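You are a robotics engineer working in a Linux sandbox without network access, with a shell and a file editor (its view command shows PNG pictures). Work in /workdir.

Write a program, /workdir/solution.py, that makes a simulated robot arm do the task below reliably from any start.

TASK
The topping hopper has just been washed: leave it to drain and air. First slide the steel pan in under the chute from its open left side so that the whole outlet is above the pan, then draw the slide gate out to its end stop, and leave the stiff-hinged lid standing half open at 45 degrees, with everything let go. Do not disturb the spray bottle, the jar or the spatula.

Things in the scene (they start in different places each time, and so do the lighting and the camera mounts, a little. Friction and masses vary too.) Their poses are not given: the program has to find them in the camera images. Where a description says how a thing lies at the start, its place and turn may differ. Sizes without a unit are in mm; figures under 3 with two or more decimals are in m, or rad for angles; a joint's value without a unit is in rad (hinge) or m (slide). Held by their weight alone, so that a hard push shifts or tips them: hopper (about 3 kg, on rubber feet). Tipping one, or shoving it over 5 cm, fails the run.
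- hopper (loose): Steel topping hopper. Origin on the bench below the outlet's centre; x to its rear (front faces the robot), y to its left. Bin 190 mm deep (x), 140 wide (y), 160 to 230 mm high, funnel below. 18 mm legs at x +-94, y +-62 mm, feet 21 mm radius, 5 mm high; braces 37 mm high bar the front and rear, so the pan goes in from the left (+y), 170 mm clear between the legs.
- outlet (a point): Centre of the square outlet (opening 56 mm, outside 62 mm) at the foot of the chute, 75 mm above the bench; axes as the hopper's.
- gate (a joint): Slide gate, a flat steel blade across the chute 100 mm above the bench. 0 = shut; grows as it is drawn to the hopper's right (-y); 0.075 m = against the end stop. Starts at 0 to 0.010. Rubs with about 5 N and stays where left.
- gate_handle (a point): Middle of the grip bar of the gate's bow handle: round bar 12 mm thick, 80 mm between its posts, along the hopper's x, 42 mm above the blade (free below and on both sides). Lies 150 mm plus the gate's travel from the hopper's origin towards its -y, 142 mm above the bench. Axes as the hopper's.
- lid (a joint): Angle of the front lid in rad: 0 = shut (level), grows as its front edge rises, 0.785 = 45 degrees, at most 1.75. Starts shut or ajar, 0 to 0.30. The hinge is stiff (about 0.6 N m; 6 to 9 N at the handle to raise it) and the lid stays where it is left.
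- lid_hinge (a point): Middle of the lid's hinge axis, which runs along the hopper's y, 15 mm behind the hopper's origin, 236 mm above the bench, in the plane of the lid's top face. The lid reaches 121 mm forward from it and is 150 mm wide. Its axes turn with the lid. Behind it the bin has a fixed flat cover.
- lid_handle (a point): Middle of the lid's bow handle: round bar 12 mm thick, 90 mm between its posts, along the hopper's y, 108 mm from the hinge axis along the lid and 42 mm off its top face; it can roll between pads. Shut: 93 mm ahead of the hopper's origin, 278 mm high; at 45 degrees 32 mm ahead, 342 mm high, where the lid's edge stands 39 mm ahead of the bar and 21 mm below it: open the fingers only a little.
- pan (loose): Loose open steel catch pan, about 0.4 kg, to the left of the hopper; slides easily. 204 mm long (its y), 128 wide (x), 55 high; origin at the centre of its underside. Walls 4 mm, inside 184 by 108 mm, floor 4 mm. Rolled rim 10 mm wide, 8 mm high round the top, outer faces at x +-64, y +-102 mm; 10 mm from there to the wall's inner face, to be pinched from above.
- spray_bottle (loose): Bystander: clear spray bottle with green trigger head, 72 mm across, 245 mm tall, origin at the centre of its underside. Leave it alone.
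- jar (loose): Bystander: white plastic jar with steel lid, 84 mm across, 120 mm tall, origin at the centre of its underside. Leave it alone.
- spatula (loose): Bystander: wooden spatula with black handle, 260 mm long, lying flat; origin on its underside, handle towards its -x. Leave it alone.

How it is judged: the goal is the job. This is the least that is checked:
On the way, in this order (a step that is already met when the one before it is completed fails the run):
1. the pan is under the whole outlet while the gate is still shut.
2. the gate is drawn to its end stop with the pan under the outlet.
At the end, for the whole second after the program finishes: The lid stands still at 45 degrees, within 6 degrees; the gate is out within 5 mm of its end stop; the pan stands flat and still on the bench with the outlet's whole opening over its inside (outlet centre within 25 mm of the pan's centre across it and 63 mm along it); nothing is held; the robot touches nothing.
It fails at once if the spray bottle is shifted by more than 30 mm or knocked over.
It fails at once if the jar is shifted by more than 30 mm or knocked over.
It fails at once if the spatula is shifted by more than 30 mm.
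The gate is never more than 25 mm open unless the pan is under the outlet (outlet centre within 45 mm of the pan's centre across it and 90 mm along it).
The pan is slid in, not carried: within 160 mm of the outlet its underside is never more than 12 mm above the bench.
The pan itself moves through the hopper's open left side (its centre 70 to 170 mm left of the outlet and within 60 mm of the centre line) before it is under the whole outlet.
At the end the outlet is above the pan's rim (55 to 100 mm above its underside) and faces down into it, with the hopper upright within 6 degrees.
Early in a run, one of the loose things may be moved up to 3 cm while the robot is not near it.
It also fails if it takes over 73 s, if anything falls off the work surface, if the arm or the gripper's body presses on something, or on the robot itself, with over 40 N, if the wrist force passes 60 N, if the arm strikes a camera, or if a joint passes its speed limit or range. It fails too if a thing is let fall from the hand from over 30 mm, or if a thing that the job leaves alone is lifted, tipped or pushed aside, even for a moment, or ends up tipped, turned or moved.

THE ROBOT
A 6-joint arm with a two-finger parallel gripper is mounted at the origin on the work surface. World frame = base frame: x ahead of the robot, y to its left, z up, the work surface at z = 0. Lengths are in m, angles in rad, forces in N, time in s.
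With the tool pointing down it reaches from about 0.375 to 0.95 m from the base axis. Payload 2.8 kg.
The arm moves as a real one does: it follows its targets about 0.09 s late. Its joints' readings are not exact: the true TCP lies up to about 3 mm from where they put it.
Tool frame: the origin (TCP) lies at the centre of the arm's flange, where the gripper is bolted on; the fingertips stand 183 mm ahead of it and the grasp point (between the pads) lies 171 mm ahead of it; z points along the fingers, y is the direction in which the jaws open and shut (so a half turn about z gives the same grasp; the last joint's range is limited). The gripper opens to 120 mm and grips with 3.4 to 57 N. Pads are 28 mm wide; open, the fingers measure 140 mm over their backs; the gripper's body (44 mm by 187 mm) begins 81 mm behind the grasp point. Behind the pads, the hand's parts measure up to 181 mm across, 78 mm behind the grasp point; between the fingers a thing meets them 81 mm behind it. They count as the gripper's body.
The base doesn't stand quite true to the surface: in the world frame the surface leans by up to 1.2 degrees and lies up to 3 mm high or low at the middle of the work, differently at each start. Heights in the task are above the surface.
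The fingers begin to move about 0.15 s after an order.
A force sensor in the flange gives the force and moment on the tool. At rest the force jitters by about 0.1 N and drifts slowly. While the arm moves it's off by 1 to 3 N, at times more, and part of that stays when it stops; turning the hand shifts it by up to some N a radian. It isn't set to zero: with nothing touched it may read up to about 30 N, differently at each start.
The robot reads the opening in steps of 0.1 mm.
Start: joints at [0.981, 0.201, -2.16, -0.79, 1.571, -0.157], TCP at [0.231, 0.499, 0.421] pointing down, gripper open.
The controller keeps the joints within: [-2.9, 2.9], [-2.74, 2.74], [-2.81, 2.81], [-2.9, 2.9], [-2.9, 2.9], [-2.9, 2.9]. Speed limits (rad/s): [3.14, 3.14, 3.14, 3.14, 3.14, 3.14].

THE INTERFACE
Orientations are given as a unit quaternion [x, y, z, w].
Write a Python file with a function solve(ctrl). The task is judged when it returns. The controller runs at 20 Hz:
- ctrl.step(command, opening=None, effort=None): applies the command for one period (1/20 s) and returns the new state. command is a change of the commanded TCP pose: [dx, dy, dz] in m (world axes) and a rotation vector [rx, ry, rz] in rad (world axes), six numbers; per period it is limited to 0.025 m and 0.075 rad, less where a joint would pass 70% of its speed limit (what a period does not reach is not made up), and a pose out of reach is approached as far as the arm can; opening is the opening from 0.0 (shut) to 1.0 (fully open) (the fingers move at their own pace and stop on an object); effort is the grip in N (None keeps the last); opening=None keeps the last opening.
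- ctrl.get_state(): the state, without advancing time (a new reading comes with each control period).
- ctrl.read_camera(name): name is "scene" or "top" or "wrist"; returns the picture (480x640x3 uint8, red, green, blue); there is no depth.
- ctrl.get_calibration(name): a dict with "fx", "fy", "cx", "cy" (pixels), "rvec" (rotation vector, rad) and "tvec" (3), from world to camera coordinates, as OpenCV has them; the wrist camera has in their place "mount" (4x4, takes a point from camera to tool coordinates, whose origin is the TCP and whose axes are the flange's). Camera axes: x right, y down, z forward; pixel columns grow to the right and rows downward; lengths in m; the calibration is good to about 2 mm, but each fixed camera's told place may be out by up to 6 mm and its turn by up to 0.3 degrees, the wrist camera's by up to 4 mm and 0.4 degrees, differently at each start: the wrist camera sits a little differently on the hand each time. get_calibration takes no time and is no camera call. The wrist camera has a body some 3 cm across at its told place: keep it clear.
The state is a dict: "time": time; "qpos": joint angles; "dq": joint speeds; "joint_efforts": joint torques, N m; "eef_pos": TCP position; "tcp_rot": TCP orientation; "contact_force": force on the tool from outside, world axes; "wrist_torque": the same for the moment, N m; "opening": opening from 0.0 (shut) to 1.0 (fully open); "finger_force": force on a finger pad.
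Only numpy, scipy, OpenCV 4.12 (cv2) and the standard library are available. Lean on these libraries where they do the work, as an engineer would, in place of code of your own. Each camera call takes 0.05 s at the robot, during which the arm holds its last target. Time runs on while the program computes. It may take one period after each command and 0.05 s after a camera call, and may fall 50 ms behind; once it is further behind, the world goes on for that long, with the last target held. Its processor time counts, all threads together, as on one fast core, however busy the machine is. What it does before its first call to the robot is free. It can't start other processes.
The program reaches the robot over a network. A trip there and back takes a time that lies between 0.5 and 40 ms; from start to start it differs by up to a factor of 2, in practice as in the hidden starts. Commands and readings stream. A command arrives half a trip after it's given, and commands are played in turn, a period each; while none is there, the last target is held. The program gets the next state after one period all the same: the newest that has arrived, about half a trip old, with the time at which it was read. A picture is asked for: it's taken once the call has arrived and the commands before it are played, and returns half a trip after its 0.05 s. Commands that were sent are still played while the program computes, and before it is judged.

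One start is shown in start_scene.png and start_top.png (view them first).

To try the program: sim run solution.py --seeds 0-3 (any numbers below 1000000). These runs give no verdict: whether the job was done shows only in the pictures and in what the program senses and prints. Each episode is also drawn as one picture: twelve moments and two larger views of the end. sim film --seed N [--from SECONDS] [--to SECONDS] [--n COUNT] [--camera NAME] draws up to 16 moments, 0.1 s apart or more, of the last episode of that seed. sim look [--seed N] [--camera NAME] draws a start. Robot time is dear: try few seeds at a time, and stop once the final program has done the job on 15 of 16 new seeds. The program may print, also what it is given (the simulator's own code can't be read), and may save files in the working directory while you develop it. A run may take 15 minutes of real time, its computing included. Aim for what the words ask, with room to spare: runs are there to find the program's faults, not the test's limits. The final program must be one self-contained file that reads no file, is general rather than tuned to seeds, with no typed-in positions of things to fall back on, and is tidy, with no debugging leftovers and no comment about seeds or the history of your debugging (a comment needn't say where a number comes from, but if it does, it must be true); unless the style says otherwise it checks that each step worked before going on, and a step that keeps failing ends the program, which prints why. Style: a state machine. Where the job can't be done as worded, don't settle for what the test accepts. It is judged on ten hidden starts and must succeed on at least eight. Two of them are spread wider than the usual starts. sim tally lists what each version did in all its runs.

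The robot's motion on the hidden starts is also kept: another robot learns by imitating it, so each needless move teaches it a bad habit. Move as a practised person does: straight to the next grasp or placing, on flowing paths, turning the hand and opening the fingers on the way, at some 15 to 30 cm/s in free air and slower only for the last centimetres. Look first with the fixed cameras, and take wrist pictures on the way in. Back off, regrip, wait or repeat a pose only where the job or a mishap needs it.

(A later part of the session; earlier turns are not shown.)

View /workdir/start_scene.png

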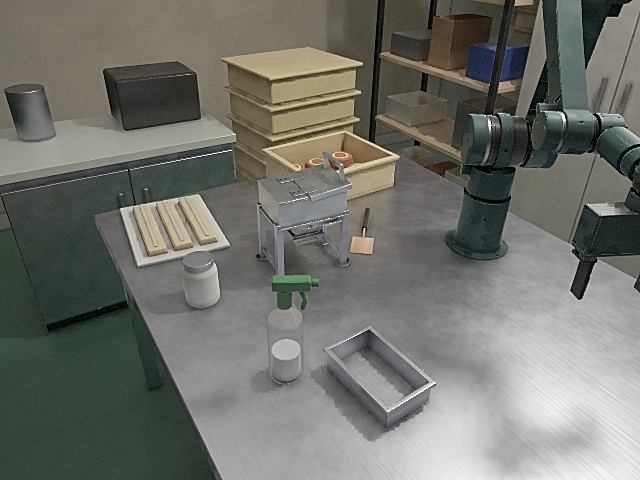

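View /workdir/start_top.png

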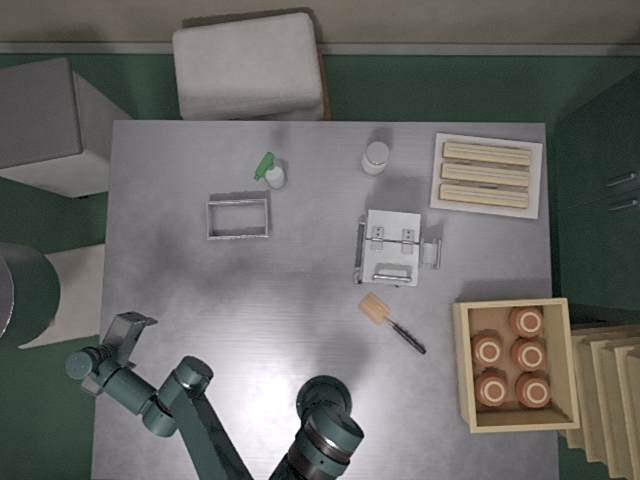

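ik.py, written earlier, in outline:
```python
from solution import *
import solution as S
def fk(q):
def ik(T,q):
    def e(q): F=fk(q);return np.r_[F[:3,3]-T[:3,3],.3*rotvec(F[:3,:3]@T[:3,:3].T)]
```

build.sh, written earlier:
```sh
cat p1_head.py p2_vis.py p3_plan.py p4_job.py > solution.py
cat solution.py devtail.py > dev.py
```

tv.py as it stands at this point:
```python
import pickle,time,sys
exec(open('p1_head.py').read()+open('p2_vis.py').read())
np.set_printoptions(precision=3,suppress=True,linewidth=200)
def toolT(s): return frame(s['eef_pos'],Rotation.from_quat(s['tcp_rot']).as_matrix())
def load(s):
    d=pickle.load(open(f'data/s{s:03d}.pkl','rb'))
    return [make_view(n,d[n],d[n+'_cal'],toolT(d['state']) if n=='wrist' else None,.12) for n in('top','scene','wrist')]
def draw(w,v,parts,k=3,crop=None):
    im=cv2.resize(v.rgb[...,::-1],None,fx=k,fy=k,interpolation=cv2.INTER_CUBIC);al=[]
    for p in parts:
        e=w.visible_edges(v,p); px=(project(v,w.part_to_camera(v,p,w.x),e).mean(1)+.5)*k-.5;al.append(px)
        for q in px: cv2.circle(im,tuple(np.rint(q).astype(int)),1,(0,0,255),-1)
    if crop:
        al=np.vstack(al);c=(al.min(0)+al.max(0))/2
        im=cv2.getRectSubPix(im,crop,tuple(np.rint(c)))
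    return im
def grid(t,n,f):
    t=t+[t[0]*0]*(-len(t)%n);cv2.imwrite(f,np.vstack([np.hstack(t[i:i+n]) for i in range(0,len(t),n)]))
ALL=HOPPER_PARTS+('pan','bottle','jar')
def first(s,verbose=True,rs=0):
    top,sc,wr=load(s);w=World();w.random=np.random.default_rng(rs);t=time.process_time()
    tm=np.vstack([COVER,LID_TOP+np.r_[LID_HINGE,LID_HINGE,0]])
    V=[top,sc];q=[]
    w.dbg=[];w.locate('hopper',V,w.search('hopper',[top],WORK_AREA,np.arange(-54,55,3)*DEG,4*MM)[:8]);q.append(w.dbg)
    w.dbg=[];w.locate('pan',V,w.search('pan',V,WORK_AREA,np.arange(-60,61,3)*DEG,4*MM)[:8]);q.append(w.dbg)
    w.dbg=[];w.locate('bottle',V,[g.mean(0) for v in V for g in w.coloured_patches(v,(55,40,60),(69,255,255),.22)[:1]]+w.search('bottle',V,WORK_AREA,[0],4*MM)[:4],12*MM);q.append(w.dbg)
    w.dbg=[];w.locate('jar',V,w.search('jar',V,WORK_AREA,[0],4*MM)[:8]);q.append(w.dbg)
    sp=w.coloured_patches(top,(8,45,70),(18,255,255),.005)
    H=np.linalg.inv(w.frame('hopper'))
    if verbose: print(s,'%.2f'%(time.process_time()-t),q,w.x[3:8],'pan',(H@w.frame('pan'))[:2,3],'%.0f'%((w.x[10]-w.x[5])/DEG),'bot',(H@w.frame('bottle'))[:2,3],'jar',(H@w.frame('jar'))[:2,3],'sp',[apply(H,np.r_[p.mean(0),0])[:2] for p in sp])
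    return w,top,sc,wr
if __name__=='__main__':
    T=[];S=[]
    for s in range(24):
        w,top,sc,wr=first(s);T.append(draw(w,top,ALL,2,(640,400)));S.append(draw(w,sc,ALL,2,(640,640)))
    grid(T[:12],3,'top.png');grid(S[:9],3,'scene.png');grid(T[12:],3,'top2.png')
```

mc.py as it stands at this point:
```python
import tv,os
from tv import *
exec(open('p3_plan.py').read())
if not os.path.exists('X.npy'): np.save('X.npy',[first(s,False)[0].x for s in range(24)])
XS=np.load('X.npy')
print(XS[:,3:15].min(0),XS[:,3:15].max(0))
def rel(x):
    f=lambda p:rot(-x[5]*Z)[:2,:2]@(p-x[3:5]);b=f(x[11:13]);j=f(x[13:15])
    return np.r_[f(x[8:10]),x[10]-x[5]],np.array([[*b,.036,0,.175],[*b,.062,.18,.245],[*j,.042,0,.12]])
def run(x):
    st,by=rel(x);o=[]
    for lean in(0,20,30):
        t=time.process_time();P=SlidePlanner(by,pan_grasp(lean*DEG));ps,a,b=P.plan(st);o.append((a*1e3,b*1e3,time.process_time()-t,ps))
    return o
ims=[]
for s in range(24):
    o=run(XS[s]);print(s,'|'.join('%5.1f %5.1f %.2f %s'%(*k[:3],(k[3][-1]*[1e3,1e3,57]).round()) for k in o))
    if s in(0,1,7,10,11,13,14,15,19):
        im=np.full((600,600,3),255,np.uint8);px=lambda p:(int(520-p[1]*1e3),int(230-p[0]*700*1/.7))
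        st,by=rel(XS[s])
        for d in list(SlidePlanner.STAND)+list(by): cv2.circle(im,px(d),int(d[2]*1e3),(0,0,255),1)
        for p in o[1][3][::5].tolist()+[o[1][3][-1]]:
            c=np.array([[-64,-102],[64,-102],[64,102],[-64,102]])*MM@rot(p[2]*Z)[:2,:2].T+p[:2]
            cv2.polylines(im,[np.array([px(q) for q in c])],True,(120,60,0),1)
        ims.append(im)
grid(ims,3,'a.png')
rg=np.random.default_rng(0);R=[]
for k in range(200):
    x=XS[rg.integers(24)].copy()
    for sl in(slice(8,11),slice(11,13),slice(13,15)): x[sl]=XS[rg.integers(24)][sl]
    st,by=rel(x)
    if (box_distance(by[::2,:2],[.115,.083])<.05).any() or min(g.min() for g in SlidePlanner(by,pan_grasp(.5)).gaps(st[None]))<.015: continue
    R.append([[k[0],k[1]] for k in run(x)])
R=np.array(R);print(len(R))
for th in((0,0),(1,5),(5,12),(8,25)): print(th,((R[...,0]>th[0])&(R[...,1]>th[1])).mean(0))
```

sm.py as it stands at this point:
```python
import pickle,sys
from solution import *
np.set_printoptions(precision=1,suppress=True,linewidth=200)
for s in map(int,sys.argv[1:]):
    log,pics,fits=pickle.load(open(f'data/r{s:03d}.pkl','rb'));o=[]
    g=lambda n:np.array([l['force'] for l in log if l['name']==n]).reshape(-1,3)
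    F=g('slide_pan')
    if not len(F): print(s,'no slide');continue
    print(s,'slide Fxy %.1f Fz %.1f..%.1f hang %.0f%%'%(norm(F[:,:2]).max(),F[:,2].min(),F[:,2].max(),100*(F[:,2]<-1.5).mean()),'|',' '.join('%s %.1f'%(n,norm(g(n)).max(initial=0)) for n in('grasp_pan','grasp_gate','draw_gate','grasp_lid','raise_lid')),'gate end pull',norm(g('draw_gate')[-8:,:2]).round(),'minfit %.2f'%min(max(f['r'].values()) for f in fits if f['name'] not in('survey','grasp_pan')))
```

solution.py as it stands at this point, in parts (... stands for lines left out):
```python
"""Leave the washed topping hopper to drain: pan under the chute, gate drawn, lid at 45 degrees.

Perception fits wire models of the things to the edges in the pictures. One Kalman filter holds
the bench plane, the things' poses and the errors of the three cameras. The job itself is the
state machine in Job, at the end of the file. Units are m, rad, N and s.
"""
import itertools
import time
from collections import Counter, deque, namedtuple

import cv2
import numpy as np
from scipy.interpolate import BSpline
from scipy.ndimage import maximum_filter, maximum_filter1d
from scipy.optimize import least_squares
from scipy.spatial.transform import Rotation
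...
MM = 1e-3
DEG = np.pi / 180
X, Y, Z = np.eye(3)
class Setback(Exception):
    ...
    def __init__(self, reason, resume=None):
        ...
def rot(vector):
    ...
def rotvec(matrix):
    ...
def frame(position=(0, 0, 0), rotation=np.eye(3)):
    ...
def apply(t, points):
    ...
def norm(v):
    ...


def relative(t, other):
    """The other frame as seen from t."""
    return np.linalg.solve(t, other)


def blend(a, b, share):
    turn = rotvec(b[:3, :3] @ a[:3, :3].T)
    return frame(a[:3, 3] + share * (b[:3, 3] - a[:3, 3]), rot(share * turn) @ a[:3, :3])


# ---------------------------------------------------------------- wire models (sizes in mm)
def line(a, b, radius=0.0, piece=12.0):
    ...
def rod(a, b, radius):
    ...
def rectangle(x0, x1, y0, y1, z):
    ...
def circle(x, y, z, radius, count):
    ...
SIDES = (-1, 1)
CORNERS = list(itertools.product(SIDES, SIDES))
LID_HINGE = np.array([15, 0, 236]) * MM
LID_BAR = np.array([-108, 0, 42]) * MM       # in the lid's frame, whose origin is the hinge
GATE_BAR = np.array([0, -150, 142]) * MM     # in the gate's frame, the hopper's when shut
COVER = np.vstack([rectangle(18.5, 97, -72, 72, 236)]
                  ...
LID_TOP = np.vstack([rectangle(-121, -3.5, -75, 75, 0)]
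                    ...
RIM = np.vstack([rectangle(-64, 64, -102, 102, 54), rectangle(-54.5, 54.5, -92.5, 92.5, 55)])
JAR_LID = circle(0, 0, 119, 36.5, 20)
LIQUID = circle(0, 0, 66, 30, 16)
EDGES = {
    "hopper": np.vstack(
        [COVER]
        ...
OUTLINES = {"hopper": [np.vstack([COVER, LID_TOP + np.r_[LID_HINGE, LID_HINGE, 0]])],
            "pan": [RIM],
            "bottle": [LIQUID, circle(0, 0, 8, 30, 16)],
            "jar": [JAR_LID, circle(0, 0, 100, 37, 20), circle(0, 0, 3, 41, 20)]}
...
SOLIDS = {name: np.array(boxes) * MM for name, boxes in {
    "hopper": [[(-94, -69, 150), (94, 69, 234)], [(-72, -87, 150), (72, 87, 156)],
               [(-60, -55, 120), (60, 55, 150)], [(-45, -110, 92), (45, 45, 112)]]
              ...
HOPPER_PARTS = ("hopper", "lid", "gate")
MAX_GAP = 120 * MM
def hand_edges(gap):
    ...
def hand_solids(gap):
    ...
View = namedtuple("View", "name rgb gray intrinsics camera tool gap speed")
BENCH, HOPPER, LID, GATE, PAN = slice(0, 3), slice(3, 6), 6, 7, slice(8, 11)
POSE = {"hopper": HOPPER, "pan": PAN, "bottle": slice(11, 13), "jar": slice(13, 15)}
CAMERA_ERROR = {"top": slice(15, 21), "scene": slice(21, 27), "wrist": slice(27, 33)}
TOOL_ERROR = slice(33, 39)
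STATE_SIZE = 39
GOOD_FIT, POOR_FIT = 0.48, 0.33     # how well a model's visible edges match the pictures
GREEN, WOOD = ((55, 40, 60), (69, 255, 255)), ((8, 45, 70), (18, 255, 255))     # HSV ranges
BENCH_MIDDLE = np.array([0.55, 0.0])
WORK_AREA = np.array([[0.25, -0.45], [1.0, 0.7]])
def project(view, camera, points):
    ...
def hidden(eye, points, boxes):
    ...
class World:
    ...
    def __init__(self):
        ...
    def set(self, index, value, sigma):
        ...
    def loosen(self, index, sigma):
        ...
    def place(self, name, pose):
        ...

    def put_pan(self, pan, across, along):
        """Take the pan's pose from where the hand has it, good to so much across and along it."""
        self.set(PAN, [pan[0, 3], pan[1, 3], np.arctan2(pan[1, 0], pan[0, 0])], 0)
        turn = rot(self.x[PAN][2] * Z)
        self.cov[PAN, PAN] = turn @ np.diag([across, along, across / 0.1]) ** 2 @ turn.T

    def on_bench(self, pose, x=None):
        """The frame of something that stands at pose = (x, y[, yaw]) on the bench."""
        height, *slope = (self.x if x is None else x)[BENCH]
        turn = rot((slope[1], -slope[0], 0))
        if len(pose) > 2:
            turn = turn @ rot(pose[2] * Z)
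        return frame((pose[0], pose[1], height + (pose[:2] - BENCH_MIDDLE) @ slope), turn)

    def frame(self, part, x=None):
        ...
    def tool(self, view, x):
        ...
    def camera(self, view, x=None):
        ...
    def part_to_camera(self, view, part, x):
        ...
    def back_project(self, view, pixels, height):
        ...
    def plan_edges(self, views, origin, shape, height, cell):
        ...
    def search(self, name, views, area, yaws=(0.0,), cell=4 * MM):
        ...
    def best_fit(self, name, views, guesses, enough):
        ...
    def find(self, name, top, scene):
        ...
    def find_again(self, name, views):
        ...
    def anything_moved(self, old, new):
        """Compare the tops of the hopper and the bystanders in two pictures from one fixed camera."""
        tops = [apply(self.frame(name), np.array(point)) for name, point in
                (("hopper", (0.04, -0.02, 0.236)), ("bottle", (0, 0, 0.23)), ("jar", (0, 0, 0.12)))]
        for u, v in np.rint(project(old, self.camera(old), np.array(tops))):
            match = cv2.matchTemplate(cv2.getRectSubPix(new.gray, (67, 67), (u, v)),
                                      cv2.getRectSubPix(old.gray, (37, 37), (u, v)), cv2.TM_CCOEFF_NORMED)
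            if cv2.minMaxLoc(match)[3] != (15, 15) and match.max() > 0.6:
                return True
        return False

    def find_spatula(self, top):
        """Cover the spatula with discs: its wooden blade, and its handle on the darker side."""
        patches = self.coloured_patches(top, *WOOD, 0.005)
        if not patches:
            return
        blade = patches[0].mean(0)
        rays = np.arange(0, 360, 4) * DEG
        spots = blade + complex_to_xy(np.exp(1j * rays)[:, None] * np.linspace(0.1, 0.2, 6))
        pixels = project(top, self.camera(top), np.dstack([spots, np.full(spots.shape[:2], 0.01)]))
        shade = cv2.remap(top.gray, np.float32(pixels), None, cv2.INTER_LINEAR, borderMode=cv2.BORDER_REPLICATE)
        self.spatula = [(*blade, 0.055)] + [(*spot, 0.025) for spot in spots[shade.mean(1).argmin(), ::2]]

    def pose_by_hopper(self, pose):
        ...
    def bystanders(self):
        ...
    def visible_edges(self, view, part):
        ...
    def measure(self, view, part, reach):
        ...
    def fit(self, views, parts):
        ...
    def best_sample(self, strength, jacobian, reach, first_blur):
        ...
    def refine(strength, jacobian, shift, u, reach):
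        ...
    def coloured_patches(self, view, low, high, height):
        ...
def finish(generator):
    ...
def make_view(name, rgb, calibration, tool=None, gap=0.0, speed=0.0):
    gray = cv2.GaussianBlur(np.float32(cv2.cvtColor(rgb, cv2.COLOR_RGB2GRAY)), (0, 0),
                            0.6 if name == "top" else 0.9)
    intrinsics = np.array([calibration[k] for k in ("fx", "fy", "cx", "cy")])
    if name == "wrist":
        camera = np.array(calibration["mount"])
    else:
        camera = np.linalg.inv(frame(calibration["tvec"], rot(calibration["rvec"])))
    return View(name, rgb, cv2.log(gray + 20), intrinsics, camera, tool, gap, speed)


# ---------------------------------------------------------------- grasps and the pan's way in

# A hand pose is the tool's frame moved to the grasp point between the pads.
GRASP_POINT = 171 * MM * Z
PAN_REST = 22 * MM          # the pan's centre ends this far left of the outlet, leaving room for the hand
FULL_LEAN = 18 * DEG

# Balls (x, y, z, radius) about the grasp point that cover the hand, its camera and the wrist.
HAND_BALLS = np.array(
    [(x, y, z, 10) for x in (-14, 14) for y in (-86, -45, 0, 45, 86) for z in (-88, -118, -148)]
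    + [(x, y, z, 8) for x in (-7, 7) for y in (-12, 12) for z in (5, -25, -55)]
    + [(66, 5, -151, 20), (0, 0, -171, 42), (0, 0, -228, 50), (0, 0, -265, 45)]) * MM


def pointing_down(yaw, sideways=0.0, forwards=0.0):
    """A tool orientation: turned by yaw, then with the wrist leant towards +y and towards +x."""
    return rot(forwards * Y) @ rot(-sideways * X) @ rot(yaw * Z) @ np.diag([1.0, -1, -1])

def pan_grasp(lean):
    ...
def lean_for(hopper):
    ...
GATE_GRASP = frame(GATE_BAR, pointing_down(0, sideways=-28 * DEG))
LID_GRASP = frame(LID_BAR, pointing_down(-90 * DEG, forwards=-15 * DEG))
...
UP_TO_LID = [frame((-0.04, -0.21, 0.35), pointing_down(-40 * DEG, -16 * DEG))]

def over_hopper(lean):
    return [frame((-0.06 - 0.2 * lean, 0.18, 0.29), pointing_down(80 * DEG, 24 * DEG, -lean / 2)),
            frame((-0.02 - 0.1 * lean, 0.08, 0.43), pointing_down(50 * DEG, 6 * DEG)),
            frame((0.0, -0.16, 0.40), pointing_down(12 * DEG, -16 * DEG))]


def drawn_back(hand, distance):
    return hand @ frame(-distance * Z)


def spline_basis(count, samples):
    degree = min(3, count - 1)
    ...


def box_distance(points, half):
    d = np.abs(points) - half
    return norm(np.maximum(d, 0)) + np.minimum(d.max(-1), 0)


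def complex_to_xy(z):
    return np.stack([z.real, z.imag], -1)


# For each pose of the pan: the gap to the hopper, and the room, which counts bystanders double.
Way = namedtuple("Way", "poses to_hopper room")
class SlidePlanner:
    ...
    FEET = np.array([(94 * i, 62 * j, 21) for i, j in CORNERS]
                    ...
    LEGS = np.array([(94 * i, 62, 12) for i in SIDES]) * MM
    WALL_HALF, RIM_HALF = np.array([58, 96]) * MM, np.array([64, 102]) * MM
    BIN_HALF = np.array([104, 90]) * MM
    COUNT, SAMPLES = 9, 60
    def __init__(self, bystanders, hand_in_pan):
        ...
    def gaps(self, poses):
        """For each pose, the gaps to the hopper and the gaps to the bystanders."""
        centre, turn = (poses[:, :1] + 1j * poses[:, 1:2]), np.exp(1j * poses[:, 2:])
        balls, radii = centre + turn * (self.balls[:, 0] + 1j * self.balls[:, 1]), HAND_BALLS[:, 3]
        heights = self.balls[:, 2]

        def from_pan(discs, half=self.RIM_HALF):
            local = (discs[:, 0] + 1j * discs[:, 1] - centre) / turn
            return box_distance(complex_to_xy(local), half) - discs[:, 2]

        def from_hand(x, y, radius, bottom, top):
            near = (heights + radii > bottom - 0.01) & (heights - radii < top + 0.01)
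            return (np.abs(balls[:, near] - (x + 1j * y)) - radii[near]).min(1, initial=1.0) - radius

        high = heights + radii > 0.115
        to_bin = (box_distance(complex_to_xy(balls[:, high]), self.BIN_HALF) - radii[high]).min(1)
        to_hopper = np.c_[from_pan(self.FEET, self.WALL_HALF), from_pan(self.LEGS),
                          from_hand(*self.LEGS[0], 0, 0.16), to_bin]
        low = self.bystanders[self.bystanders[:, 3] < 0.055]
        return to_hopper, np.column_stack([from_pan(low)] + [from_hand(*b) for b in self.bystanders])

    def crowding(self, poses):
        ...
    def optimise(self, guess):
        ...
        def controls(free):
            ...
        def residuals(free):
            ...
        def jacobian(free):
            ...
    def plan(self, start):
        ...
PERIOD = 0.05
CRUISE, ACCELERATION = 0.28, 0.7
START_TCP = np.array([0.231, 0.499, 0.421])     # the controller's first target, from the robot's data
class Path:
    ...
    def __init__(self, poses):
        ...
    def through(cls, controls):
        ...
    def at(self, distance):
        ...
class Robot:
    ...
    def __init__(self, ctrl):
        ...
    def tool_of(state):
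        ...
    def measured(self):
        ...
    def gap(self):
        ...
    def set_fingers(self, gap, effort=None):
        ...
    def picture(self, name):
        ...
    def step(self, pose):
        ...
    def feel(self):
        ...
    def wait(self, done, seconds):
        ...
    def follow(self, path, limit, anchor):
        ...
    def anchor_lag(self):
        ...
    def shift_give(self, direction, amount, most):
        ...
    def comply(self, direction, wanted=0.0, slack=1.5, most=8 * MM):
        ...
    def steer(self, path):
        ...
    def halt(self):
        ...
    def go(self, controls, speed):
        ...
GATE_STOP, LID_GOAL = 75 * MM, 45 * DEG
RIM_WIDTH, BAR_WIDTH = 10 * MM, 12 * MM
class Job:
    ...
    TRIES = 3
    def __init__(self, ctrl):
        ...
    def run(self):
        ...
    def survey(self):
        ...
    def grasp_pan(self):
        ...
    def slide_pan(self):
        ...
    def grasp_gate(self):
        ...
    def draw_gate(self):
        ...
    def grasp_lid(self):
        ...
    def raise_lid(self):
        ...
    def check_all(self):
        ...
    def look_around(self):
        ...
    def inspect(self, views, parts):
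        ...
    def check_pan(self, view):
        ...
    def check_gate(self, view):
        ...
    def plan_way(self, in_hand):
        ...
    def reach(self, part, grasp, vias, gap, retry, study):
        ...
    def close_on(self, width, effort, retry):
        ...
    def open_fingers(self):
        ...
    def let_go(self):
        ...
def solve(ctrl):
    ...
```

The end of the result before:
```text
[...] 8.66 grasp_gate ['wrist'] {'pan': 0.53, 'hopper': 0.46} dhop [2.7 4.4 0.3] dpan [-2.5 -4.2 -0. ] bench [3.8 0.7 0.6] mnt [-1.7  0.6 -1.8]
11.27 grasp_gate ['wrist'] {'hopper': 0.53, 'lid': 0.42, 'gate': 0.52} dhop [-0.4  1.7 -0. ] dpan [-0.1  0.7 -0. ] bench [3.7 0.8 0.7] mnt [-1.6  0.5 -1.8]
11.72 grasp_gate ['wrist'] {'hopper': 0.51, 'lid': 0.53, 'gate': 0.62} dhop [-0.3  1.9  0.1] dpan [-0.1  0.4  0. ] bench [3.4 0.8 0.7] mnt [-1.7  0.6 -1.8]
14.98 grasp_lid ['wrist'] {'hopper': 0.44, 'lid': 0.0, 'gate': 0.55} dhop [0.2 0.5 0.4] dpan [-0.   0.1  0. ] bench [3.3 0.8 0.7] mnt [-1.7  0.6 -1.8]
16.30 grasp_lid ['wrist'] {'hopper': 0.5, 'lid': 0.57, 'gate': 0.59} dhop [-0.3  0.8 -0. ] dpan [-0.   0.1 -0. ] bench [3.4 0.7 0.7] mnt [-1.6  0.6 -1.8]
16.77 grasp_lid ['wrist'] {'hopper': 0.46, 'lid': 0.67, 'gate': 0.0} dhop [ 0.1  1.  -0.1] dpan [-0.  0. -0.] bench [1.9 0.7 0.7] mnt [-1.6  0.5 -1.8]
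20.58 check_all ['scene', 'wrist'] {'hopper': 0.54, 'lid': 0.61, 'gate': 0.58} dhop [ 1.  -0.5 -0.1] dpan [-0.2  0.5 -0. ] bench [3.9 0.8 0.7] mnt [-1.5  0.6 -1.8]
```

```bash
cd /workdir && sim film --seed 27 --from 3.6 --to 6.1 --n 6 --camera top
```

```text
picture: /workdir/pics/part_7_27.png
```

View /workdir/pics/part_7_27.png

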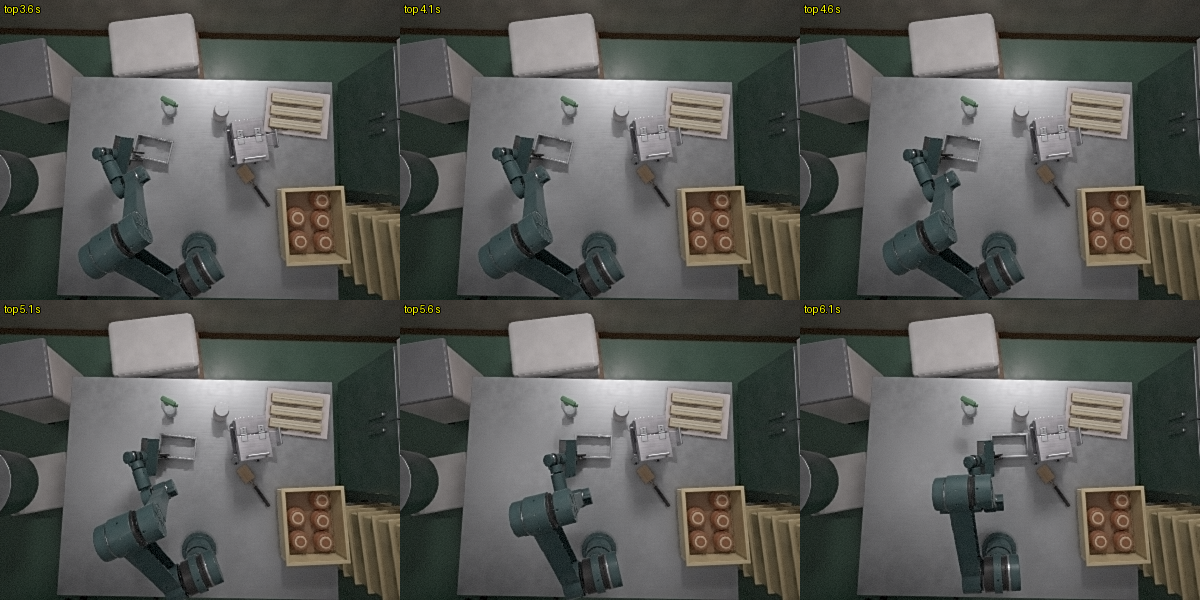

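```bash
cd /workdir && sim film --seed 27 --from 3.0 --to 6.1 --n 2 --camera top; python3 - <<'E'
import cv2,numpy as np,glob
f=sorted(glob.glob('pics/part_*_27.png'))[-1];im=cv2.imread(f);print(f,im.shape)
h,w=im.shape[:2];w=400 if w>=800 and h==300 else w//2
a,b=[cv2.resize(im[:,i*w:(i+1)*w],(640,480),interpolation=cv2.INTER_CUBIC) for i in (0,1)]
cv2.imwrite('a.png',cv2.resize(np.hstack([a[160:300,330:470],b[160:300,330:470]]),None,fx=4,fy=4,interpolation=cv2.INTER_CUBIC))
g=[cv2.log(np.float32(cv2.cvtColor(x,6))+20) for x in (a,b)]
for c in((395,222),(400,218),(405,222),(410,215)):
  m=cv2.matchTemplate(cv2.getRectSubPix(g[1],(87,87),c),cv2.getRectSubPix(g[0],(37,37),c),cv2.TM_CCOEFF_NORMED);print(np.array(cv2.minMaxLoc(m)[3])-25,m.max(),m[25,25])
E
```

View /workdir/a.png

```text
picture: /workdir/pics/part_8_27.png
pics/part_8_27.png (450, 1200, 3)
[ 5 -4] 0.8395704 0.0326311
[ 5 -4] 0.8434576 0.18162443
[ 5 -4] 0.8592759 0.08658275
[ 5 -4] 0.6928183 0.090683214
```

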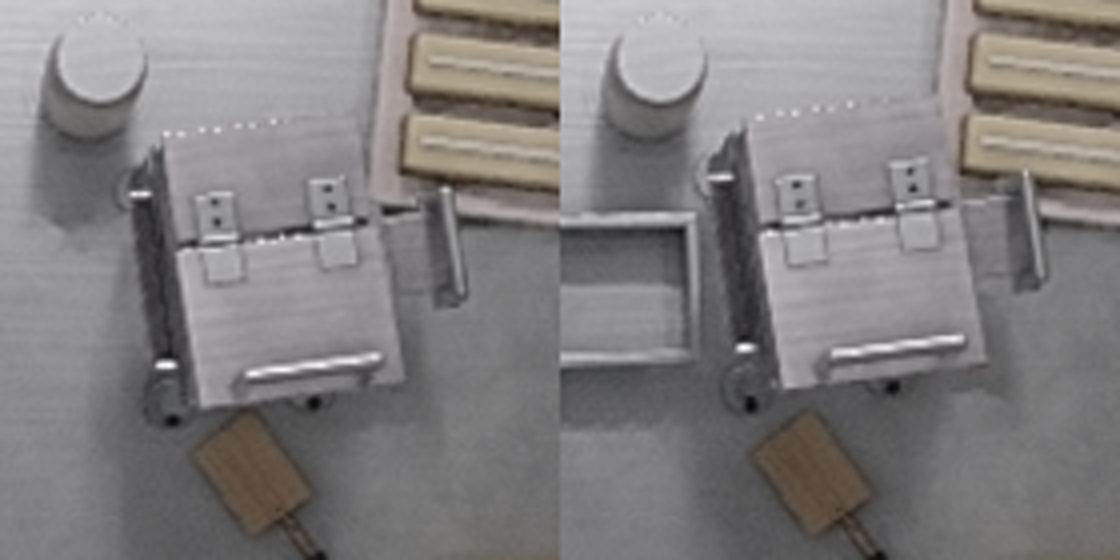

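```bash
cd /workdir && OPENBLAS_NUM_THREADS=1 python3 - <<'E'
import pickle
from solution import *
log,pics,fits=pickle.load(open('data/r027.pkl','rb'))
G=lambda rgb:cv2.log(cv2.GaussianBlur(np.float32(cv2.cvtColor(rgb,cv2.COLOR_RGB2GRAY)),(0,0),.6)+20)
old=[View(*p) for p in pics if p[0]=='top'][1];old=old._replace(gray=G(old.rgb))
im=cv2.imread('pics/part_8_27.png')[:,600:,::-1];im=cv2.resize(im,(640,480),interpolation=cv2.INTER_CUBIC)
new=old._replace(gray=G(im))
w=World();w.x=[f for f in fits if f['name']=='grasp_pan'][-1]['x']
print(w.anything_moved(old,new))
u,v=np.rint(project(old,w.camera(old),apply(w.frame('hopper'),np.array((0.04,-0.02,0.236)))));print(u,v)
m=cv2.matchTemplate(cv2.getRectSubPix(new.gray,(67,67),(u,v)),cv2.getRectSubPix(old.gray,(37,37),(u,v)),cv2.TM_CCOEFF_NORMED);print(cv2.minMaxLoc(m),m[15,15])
cv2.imwrite('a.png',cv2.resize(np.hstack([old.rgb[160:300,330:470],im[160:300,330:470]])[...,::-1],None,fx=4,fy=4,interpolation=cv2.INTER_CUBIC))
print([(round(l['st']['time'],2)) for l in log if 5.9<l['st']['time']<6.4])
E
```

```text
True
413.0 203.0
(-0.11566952615976334, 0.615199625492096, (13, 30), (18, 13)) 0.19361733
[5.93, 5.98, 6.03, 6.08, 6.2, 6.25, 6.3, 6.35]
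```

```bash
cd /workdir && cp solution.py v7_solution.py && python3 - <<'E'
import re
p=open('p2_vis.py').read()
old=p[p.index('        tops = [apply(self.frame(name), np.array(point))'):p.index('    def find_spatula')]
new='''        tops = [apply(self.frame(name), np.array(point)) for name, point in
                (("hopper", (0.015, 0, 0.236)), ("bottle", (0, 0, 0.23)), ("jar", (0, 0, 0.12)))]
        for spot in np.rint(project(old, self.camera(old), np.array(tops))):
            area, patch = (cv2.getRectSubPix(cv2.blur(view.gray, (2, 2)), (size, size), spot)
                           for view, size in ((new, 71), (old, 41)))
            match = cv2.matchTemplate(area, patch, cv2.TM_CCOEFF_NORMED)
            if match.max() > max(0.45, match[15, 15] + 0.15):
                return True
        return False

'''
p=p.replace(old,new)
p=p.replace('''    def on_bench(self, pose, x=None):''','''    def with_hopper_moved(self, motion):
        """A copy of the world in which the hopper has made a motion, given in its own frame."""
        other, hopper = copy.deepcopy(self), self.frame("hopper") @ motion
        other.x[HOPPER] = level_pose(hopper)
        return other

    def on_bench(self, pose, x=None):''')
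p=p.replace("self.set(PAN, [pan[0, 3], pan[1, 3], np.arctan2(pan[1, 0], pan[0, 0])], 0)","self.set(PAN, level_pose(pan), 0)")
open('p2_vis.py','w').write(p)
p=open('p1_head.py').read()
p=p.replace('import itertools','import copy\nimport itertools')
p=p.replace('''def blend(a, b, share):''','''def level_pose(t):
    """The (x, y, yaw) of a frame."""
    return np.array([t[0, 3], t[1, 3], np.arctan2(t[1, 0], t[0, 0])])


def blend(a, b, share):''')
open('p1_head.py','w').write(p)
p=open('p3_plan.py').read()
p=p.replace('''def drawn_back(hand, distance):''','''def leg_push(lean, stand_off=0.0):
    """A corner of the shut fingertips on the left face of the hopper's front left leg."""
    spot = np.array([-93, 71, 50]) * MM + stand_off * np.array([0.0, 1, 0])
    return frame(spot, pointing_down(115 * DEG, 32 * DEG, -lean)) @ frame(np.array([14, 8, -12]) * MM)


def hopper_turn(angle):
    """So pushed, the hopper turns about a point near its opposite foot."""
    pivot = np.array([114, -29, 0]) * MM
    return frame(pivot, rot(angle * Z)) @ frame(-pivot)


def drawn_back(hand, distance):''')
p=p.replace('''def complex_to_xy(z):''','''def clearance(t, balls, cylinders):
    """The gap from balls, given in the frame t, to each upright cylinder (x, y, radius, bottom, top)."""
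    centres = apply(t, balls[:, :3])[:, None]
    aside = norm(centres[..., :2] - cylinders[:, :2]) - cylinders[:, 2]
    above = np.maximum(centres[..., 2] - cylinders[:, 4], cylinders[:, 3] - centres[..., 2])
    return (np.hypot(np.maximum(aside, 0), np.maximum(above, 0)) - balls[:, 3:]).min(0)


def complex_to_xy(z):''')
p=p.replace('''(0, 0, -265, 45)]) * MM
''','''(0, 0, -265, 45)]) * MM

# The same for the hopper's feet, the corners of its bin, and the stroke of its gate.
HOPPER_BALLS = np.array([(94 * i, 62 * j, 5, 21) for i, j in CORNERS]
                        + [(88 * i, 66 * j, z, 14) for i, j in CORNERS for z in (165, 225)]
                        + [(36 * i, y, 112, 14) for i in SIDES for y in (-150, -190, -228)]) * MM
''')
p=p.replace("from_hand(*self.LEGS[0], 0, 0.16), to_bin]","from_hand(*self.LEGS[0], 0, 0.16) - 3 * MM, to_bin]")
open('p3_plan.py','w').write(p)
E
sh build.sh; cat > mr.py <<'E'
import pickle,time
from solution import *
from ik import fk,ik
np.set_printoptions(precision=1,suppress=True,linewidth=200)
XS=dict(enumerate(np.load('X.npy')))
for s in (24,25,26,27,28,29):
    log,pics,fits=pickle.load(open(f'data/r{s:03d}.pkl','rb'));XS[s]=[f for f in fits if f['name'] in('survey','grasp_pan')][-1]['x']
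pickle.dump(XS,open('XS.pkl','wb'))
for s,x in XS.items():
    w=World();w.x=x.copy()
    try: top=View(*[p for p in pickle.load(open(f'data/r{s:03d}.pkl','rb'))[1] if p[0]=='top'][0]);top=make_view('top',top.rgb,dict(fx=1,fy=1,cx=0,cy=0,tvec=np.zeros(3),rvec=np.zeros(3)))._replace(intrinsics=top.intrinsics,camera=top.camera);w.find_spatula(top)
    except FileNotFoundError: pass
    def room(w):
        t=time.time();r=SlidePlanner(w.bystanders(),pan_grasp(lean_for(w.frame('hopper')))).plan(w.pose_by_hopper(w.x[PAN])).room.min()*1e3;return r,time.time()-t
    r,t=room(w);print(s,'room %.1f %.2fs'%(r,t),'hop',w.x[3:6]*[1e3,1e3,57.3],'lean',round(lean_for(w.frame('hopper'))/DEG),'pan',w.pose_by_hopper(w.x[PAN])*[1e3,1e3,57.3],'by',w.bystanders()[[0,2],:2].ravel()*1e3)
    if r<6:
        for a in (0,6,10,14,18,21):
            T=hopper_turn(a*DEG);w2=w.with_hopper_moved(T);ln=lean_for(w2.frame('hopper'))
            q,e=ik(w2.frame('hopper')@leg_push(ln)@frame(-GRASP_POINT),np.array([0.2,0.0,-2.3,-0.79,1.571,-0.157]))
            print('    ',a,'shift %.0f'%(norm(T[:3,3])*1e3),'room %.1f %.2fs'%room(w2),'lean',round(ln/DEG),'hop',clearance(T,HOPPER_BALLS,w.bystanders())*1e3,'hand',clearance(T@leg_push(ln),HAND_BALLS,w.bystanders())[:3]*1e3,clearance(T@leg_push(ln,.04),HAND_BALLS,w.bystanders())[:3]*1e3,'q',q.round(2)*100,round(e,4))
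E
OPENBLAS_NUM_THREADS=1 python3 mr.py
```

```text
0 room 7.1 0.04s hop [ 506.5 -115.8    5.2] lean 0 pan [122.7 456.9   3.9] by [256.8 249.9 296.  -66.2]
1 room -5.5 0.29s hop [679.6 -25.3  -5.8] lean 18 pan [-199.1  233.6    2.1] by [  45.5  195.2  198.4 -150.6]
     0 shift 0 room -5.5 0.29s lean 18 hop [84.7 60.  73.9] hand [ 39.8  21.1 314.7] [ 31.2  21.3 341.9] q [  20.   93. -209. -155.   95. -165.] 0.0
     6 shift 12 room 2.0 0.25s lean 18 hop [84.3 60.4 70. ] hand [ 63.9  43.7 310.3] [ 55.   41.2 338.7] q [  16.   98. -215. -177.   97. -182.] 0.0
     10 shift 21 room 6.7 0.19s lean 18 hop [84.9 61.7 67.4] hand [ 79.8  59.2 306.9] [ 71.3  56.1 336. ] q [  13.  102. -219. -190.  100. -194.] 0.0
     14 shift 29 room 7.3 0.08s lean 18 hop [86.3 63.7 64.9] hand [ 95.6  74.9 303. ] [ 87.7  71.8 332.9] q [  10.  106. -222. -203.  103. -206.] 0.0
     18 shift 37 room 7.3 0.06s lean 18 hop [88.4 66.6 62.5] hand [111.2  90.6 298.8] [104.   87.7 329.3] q [   6.  110. -224. -215.  107. -218.] 0.0
     21 shift 43 room 7.3 0.04s lean 18 hop [90.4 69.1 58.5] hand [122.8 102.4 295.3] [116.2  99.1 326.4] q [   2.  113. -225. -224.  110. -226.] 0.0
2 room 7.3 0.03s hop [580.7 -24.6   6.4] lean 18 pan [-20.3 369.  -23.5] by [183.2 169.6 210.  -79.3]
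3 room 7.3 0.04s hop [599.1 -64.8  -4.8] lean 18 pan [-265.8  365.6   -8.8] by [143.1 256.5 189.9  72.6]
4 room 7.1 0.03s hop [505.2 -77.1  -4.2] lean 3 pan [-18.8 458.9  -9. ] by [264.1 291.  306.8  -6.8]
5 room 7.3 0.05s hop [ 628.5 -172.6  -14.5] lean 18 pan [-190.1  496.4   -3.8] by [ 50.  359.9 139.6 153.2]
6 room 7.2 0.05s hop [538.9 -13.1   4.1] lean 10 pan [ 30.4 319.  -10.5] by [256.  190.2 273.7  80.4]
7 room 7.3 0.16s hop [566.8 -49.1 -17.7] lean 18 pan [-216.9  400.8   31. ] by [ 79.7 242.2 235.5   3.7]
8 room 7.3 0.05s hop [ 591.9 -101.7  -16.7] lean 18 pan [-181.1  364.5   11.4] by [ 64.4 325.4 225.8  27.7]
9 room 7.3 0.04s hop [579.3 -33.7  -1. ] lean 18 pan [  3.8 355.7  17.5] by [188.2 225.3 277.3  48.6]
10 room -1.2 0.10s hop [ 632.5 -203.8  -25.4] lean 18 pan [-361.6  367.1   39. ] by [-28.5 419.1  42.9 223.5]
     0 shift 0 room -1.2 0.10s lean 18 hop [306.1 282.1 106.4] hand [163.7 124.4  40.9] [124.1  93.5  29.8] q [  -6.   90. -209. -146.   94. -155.] 0.0
     6 shift 12 room 5.3 0.28s lean 18 hop [320.  296.  106.3] hand [186.5 160.9  67.6] [149.  123.4  56.5] q [  -9.   94. -217. -168.   96. -172.] 0.0
     10 shift 21 room 7.2 0.11s lean 18 hop [320.4 296.8 107.1] hand [203.7 178.   85.2] [168.1 142.5  74.1] q [ -12.   98. -221. -183.   97. -183.] 0.0
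     14 shift 29 room 7.3 0.04s lean 18 hop [321.4 298.3 108.6] hand [221.9 196.2 102.6] [188.6 163.   91.7] q [ -15.  102. -224. -197.  100. -195.] 0.0
     18 shift 37 room 7.3 0.03s lean 18 hop [322.9 300.3 110.8] hand [241.  215.3 119.9] [210.1 184.4 109.3] q [ -19.  107. -227. -210.  103. -207.] 0.0
     21 shift 43 room 7.3 0.03s lean 18 hop [324.4 302.2 112.8] hand [255.8 230.  132.7] [226.6 200.9 122.4] q [ -22.  110. -228. -220.  106. -216.] 0.0
11 room -27.3 0.19s hop [ 648.4 -156.2  -35.8] lean 18 pan [-503.1  294.8   21.1] by [-113.1  373.4   15.9  159.1]
     0 shift 0 room -27.3 0.20s lean 18 hop [255.  232.4  61.6] hand [93.8 45.5  6.3] [58.1 10.  15.7] q [   3.   86. -191. -106.   95. -121.] 0.0
     6 shift 12 room -19.9 0.21s lean 18 hop [276.8 253.5  58. ] hand [125.6  82.3  21.6] [92.7 49.3 26.1] q [   2.   87. -202. -127.   93. -136.] 0.0
     10 shift 21 room -13.5 0.19s lean 18 hop [292.  268.1  56.6] hand [148.5 108.   34.6] [110.4  76.9  36.5] q [   0.   89. -208. -141.   93. -146.] 0.0
     14 shift 29 room -7.4 0.22s lean 18 hop [307.5 283.2  56. ] hand [164.4 134.1  48.5] [125.6 100.1  48.7] q [  -1.   91. -214. -156.   94. -157.] 0.0
     18 shift 37 room -1.9 0.20s lean 18 hop [311.9 287.9  56.1] hand [180.4 154.7  62.8] [143.2 117.7  61.9] q [  -4.   95. -219. -171.   94. -169.] 0.0
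     21 shift 43 room 2.0 0.19s lean 18 hop [312.2 288.5  56.8] hand [193.3 167.6  73.6] [157.7 132.1  72.3] q [  -6.   98. -222. -182.   96. -177.] 0.0
12 room 7.3 0.04s hop [605.    4.7   9.9] lean 18 pan [ 28.3 238.6 -25.4] by [ 173.2  162.7  162.7 -125.1]
13 room 7.4 0.12s hop [603.8 -33.9 -24.6] lean 18 pan [-275.7  374.5    5.2] by [ 41.6 302.5 212.7   3.6]
14 room 7.1 0.04s hop [508.6 -59.4  19.5] lean 0 pan [188.3 213.3 -10.8] by [ 301.8  124.4  193.1 -139.2]
15 room 7.3 0.04s hop [515.  -85.7 -30.1] lean 18 pan [-119.9  258.6   23.9] by [ 45.4 356.1 175.8 155.7]
16 room 7.3 0.04s hop [ 574.7 -193.3   -2.1] lean 18 pan [  1.3 425.8  15.7] by [167.3 376.2 208.5 204.5]
17 room 7.3 0.04s hop [ 582.5 -183.1   -1. ] lean 18 pan [-121.9  389.6    5.6] by [ 96.6 361.5 203.2  28.6]
18 room 7.2 0.04s hop [555.3 -87.9   5.2] lean 7 pan [  8.3 387.   -2.2] by [192.9 306.4 227.8 -71.2]
19 room 4.2 0.17s hop [597.8 -27.4 -26.3] lean 18 pan [-290.9  335.8   27.9] by [  9.9 277.4 205.6  44.3]
     0 shift 0 room 4.2 0.22s lean 18 hop [174.2 149.3  50.   78.  107.7 134.8 166.6] hand [ 46.5  22.4 211.7] [ 23.6   2.7 231.2] q [  25.   79. -208. -113.   96. -115.] 0.0
     6 shift 12 room 7.5 0.22s lean 18 hop [173.4 149.2  59.   78.  110.1 139.4 172.7] hand [ 77.   52.  222.5] [ 56.9  32.8 242.6] q [  24.   81. -219. -134.   94. -129.] 0.0
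     10 shift 21 room 7.4 0.08s lean 18 hop [173.6 150.   64.8  78.  115.  145.6 179.6] hand [ 97.4  72.2 229.4] [ 78.5  54.6 250. ] q [  22.   84. -225. -149.   94. -140.] 0.0
     14 shift 29 room 7.3 0.05s lean 18 hop [174.5 151.4  70.5  78.  122.3 153.9 188.5] hand [117.9  92.5 236.1] [ 99.9  76.6 257.2] q [  21.   88. -231. -165.   94. -150.] 0.0
     18 shift 37 room 7.3 0.04s lean 18 hop [176.1 153.6  76.   76.5 131.7 164.1 199.1] hand [138.2 112.7 242.5] [120.5  98.  264.1] q [  18.   93. -236. -182.   94. -162.] 0.0
     21 shift 43 room 7.3 0.04s lean 18 hop [177.6 155.6  80.   65.5 135.4 163.  194.1] hand [153.4 127.8 247.1] [135.7 113.7 269.2] q [  16.   98. -239. -195.   95. -171.] 0.0
20 room 7.2 0.03s hop [562.8 -49.1  15. ] lean 4 pan [  1.3 416.7   4. ] by [253.7 175.3 204.2 -94.8]
21 room 7.3 0.03s hop [ 642.8 -140.9   -3.8] lean 18 pan [-114.   427.2  -11.6] by [ 81.5 364.  188.  120.3]
22 room 7.2 0.03s hop [563.1 -97.    2. ] lean 14 pan [ 44.3 410.   11.3] by [163.  264.  217.2  78.6]
23 room 7.3 0.04s hop [655.  -39.9  12. ] lean 18 pan [-11.6 416.3 -23.6] by [ 108.1  233.7  117.  -203.4]
24 room -2.1 0.25s hop [ 634.1 -177.1  -18.1] lean 18 pan [-165.9  321.3    1.1] by [  4.6 294.6  96.2 147.7]
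     0 shift 0 room -2.1 0.22s lean 18 hop [192.2 167.3  22.7  72.6 158.3 191.1 226.1] hand [56.4 31.9 77.9] [27.4  5.9 86.8] q [  -3.   93. -217. -166.   96. -167.] 0.0
     6 shift 12 room 4.5 0.24s lean 18 hop [191.4 167.2  26.1  52.5 167.4 204.5 241.3] hand [86.1 60.9 96.1] [ 61.6  36.9 103.7] q [  -7.   99. -223. -188.   98. -184.] 0.0
     10 shift 21 room 6.9 0.15s lean 18 hop [191.7 168.   29.3  40.1 158.  195.9 234.3] hand [106.4  81.  108.3] [ 84.4  59.3 115.5] q [ -10.  103. -226. -202.  101. -196.] 0.0
     14 shift 29 room 7.3 0.07s lean 18 hop [192.5 169.4  33.2  29.  150.2 188.8 227.7] hand [126.8 101.4 120.6] [107.1  81.7 127.6] q [ -14.  108. -228. -215.  104. -208.] 0.0
     18 shift 37 room 7.2 0.04s lean 18 hop [194.  171.5  37.7  19.6 144.2 183.3 222.7] hand [147.3 121.7 132.8] [128.7 104.1 139.8] q [ -19.  113. -230. -228.  109. -220.] 0.0
     21 shift 43 room 7.3 0.04s lean 18 hop [195.6 173.5  41.4  14.2 141.  180.5 220.1] hand [162.6 137.  141.9] [144.8 120.8 149.1] q [ -22.  116. -231. -236.  112. -229.] 0.0
25 room 7.2 0.05s hop [ 516.3 -216.    -0.4] lean 1 pan [-22.8 371.7  11.7] by [249.3 469.6 212.6 107.1]
26 room 7.1 0.04s hop [562.1  -7.   11. ] lean 11 pan [ 15.3 285.4 -16.2] by [ 229.1  173.1  206.  -177.8]
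27 room 7.2 0.04s hop [ 582.2 -250.9    8.2] lean 14 pan [ 29.8 509.6 -20.5] by [229.9 394.3 181.3 119.1]
28 room -7.6 0.30s hop [671.2  72.8 -18.9] lean 18 pan [-337.6  217.4   37. ] by [  49.7  184.   156.6 -171.5]
     0 shift 0 room -7.3 0.27s lean 18 hop [ 72.8  48.1  63.1 194.4 267.6 292.7 320.5] hand [ 39.5  23.6 299.3] [ 36.5  27.1 329.8] q [  37.   86. -184.  -96.   95. -116.] 0.0
     6 shift 12 room 0.6 0.25s lean 18 hop [ 72.4  48.6  50.5 184.  264.2 291.6 321.4] hand [ 62.8  44.3 292.1] [ 58.3  45.7 323.7] q [  36.   86. -196. -116.   94. -130.] 0.0
     10 shift 21 room 5.1 0.26s lean 18 hop [ 73.1  50.   40.2 179.6 264.6 293.5 324.5] hand [ 78.2  59.1 286.8] [ 73.5  59.6 319. ] q [  35.   87. -203. -130.   93. -140.] 0.0
     14 shift 29 room 7.1 0.10s lean 18 hop [ 74.6  52.2  29.8 177.4 267.1 297.4 329.5] hand [ 93.4  74.2 281.2] [ 88.9  74.2 313.9] q [  33.   89. -209. -145.   93. -151.] 0.0
     18 shift 37 room 7.3 0.07s lean 18 hop [ 76.8  55.1  19.5 177.5 271.7 303.2 336.3] hand [108.5  89.2 275.1] [104.4  88.3 308.5] q [  31.   92. -215. -160.   94. -162.] 0.0
     21 shift 43 room 7.3 0.05s lean 18 hop [ 78.9  57.8  11.9 179.  276.4 308.8 342.6] hand [119.8 100.6 270.4] [116.   98.9 304.1] q [  30.   95. -218. -171.   95. -170.] 0.0
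29 room 7.3 0.05s hop [ 624.  -199.1  -11.1] lean 18 pan [-203.1  444.3    6.1] by [  6.4 450.8 245.5  13.6]
```

```bash
cd /workdir && python3 - <<'E'
p=open('p3_plan.py').read()
old=p[p.index('def leg_push('):p.index('def drawn_back(')]
new='''def hopper_turn(angle):
    """Pushed at its front left leg, the hopper turns about a point near the opposite foot."""
    pivot = np.array([114, -29, 0]) * MM
    return frame(pivot, rot(angle * Z)) @ frame(-pivot)


def leg_push(angle=0.0, stand_off=0.0):
    """A corner of the shut fingertips on that leg's left face, once the hopper has turned by angle."""
    spot = apply(hopper_turn(angle), np.array([-93, 71, 50]) * MM) + stand_off * np.array([-0.6, 0.6, 0.5])
    return frame(spot, pointing_down(115 * DEG, 32 * DEG, -FULL_LEAN)) @ frame(np.array([14, 8, -12]) * MM)


'''
p=p.replace(old,new)
open('p3_plan.py','w').write(p)
E
sh build.sh; OPENBLAS_NUM_THREADS=1 python3 - <<'E'
from solution import *
np.set_printoptions(precision=1,suppress=True,linewidth=200)
r=HAND_BALLS[:,3]
for a in (0,6,10,14,18):
    T=relative(hopper_turn(a*DEG),leg_push(a*DEG));B=apply(T,HAND_BALLS[:,:3])
    bx=lambda lo,hi:(box_distance(B-(np.array(lo)+hi)/2e3,(np.array(hi)-lo)/2e3)-r).min()*1e3
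    tip=apply(T,np.array([(x,y,z) for z in(12,-20,-60) for x in(-14,14) for y in(-8,8)])*MM)*1e3
    print(a,'bin %.0f plate %.0f lid %.0f bench %.0f'%(bx((-100,-73,150),(100,73,238)),bx((-75,-90,120),(75,90,158)),bx((-108,-75,224),(15,75,280)),(B[:,2]-r).min()*1e3),tip[:4].ravel())
E
```

```text
0 bin 48 plate 31 lid 74 bench 35 [ -93.    71.    50.   -78.1   76.7   51.1 -100.1   92.5   33.6  -85.2   98.3   34.6]
6 bin 49 plate 29 lid 75 bench 35 [-93.   71.   50.  -77.6  75.1  51.1 -97.8  93.1  33.6 -82.4  97.3  34.6]
10 bin 49 plate 28 lid 76 bench 35 [-93.   71.   50.  -77.3  74.1  51.1 -96.3  93.4  33.6 -80.6  96.5  34.6]
14 bin 50 plate 26 lid 77 bench 35 [-93.   71.   50.  -77.2  73.   51.1 -94.7  93.6  33.6 -78.8  95.6  34.6]
18 bin 50 plate 25 lid 78 bench 35 [-93.   71.   50.  -77.1  71.8  51.1 -93.1  93.7  33.6 -77.2  94.5  34.6]
```

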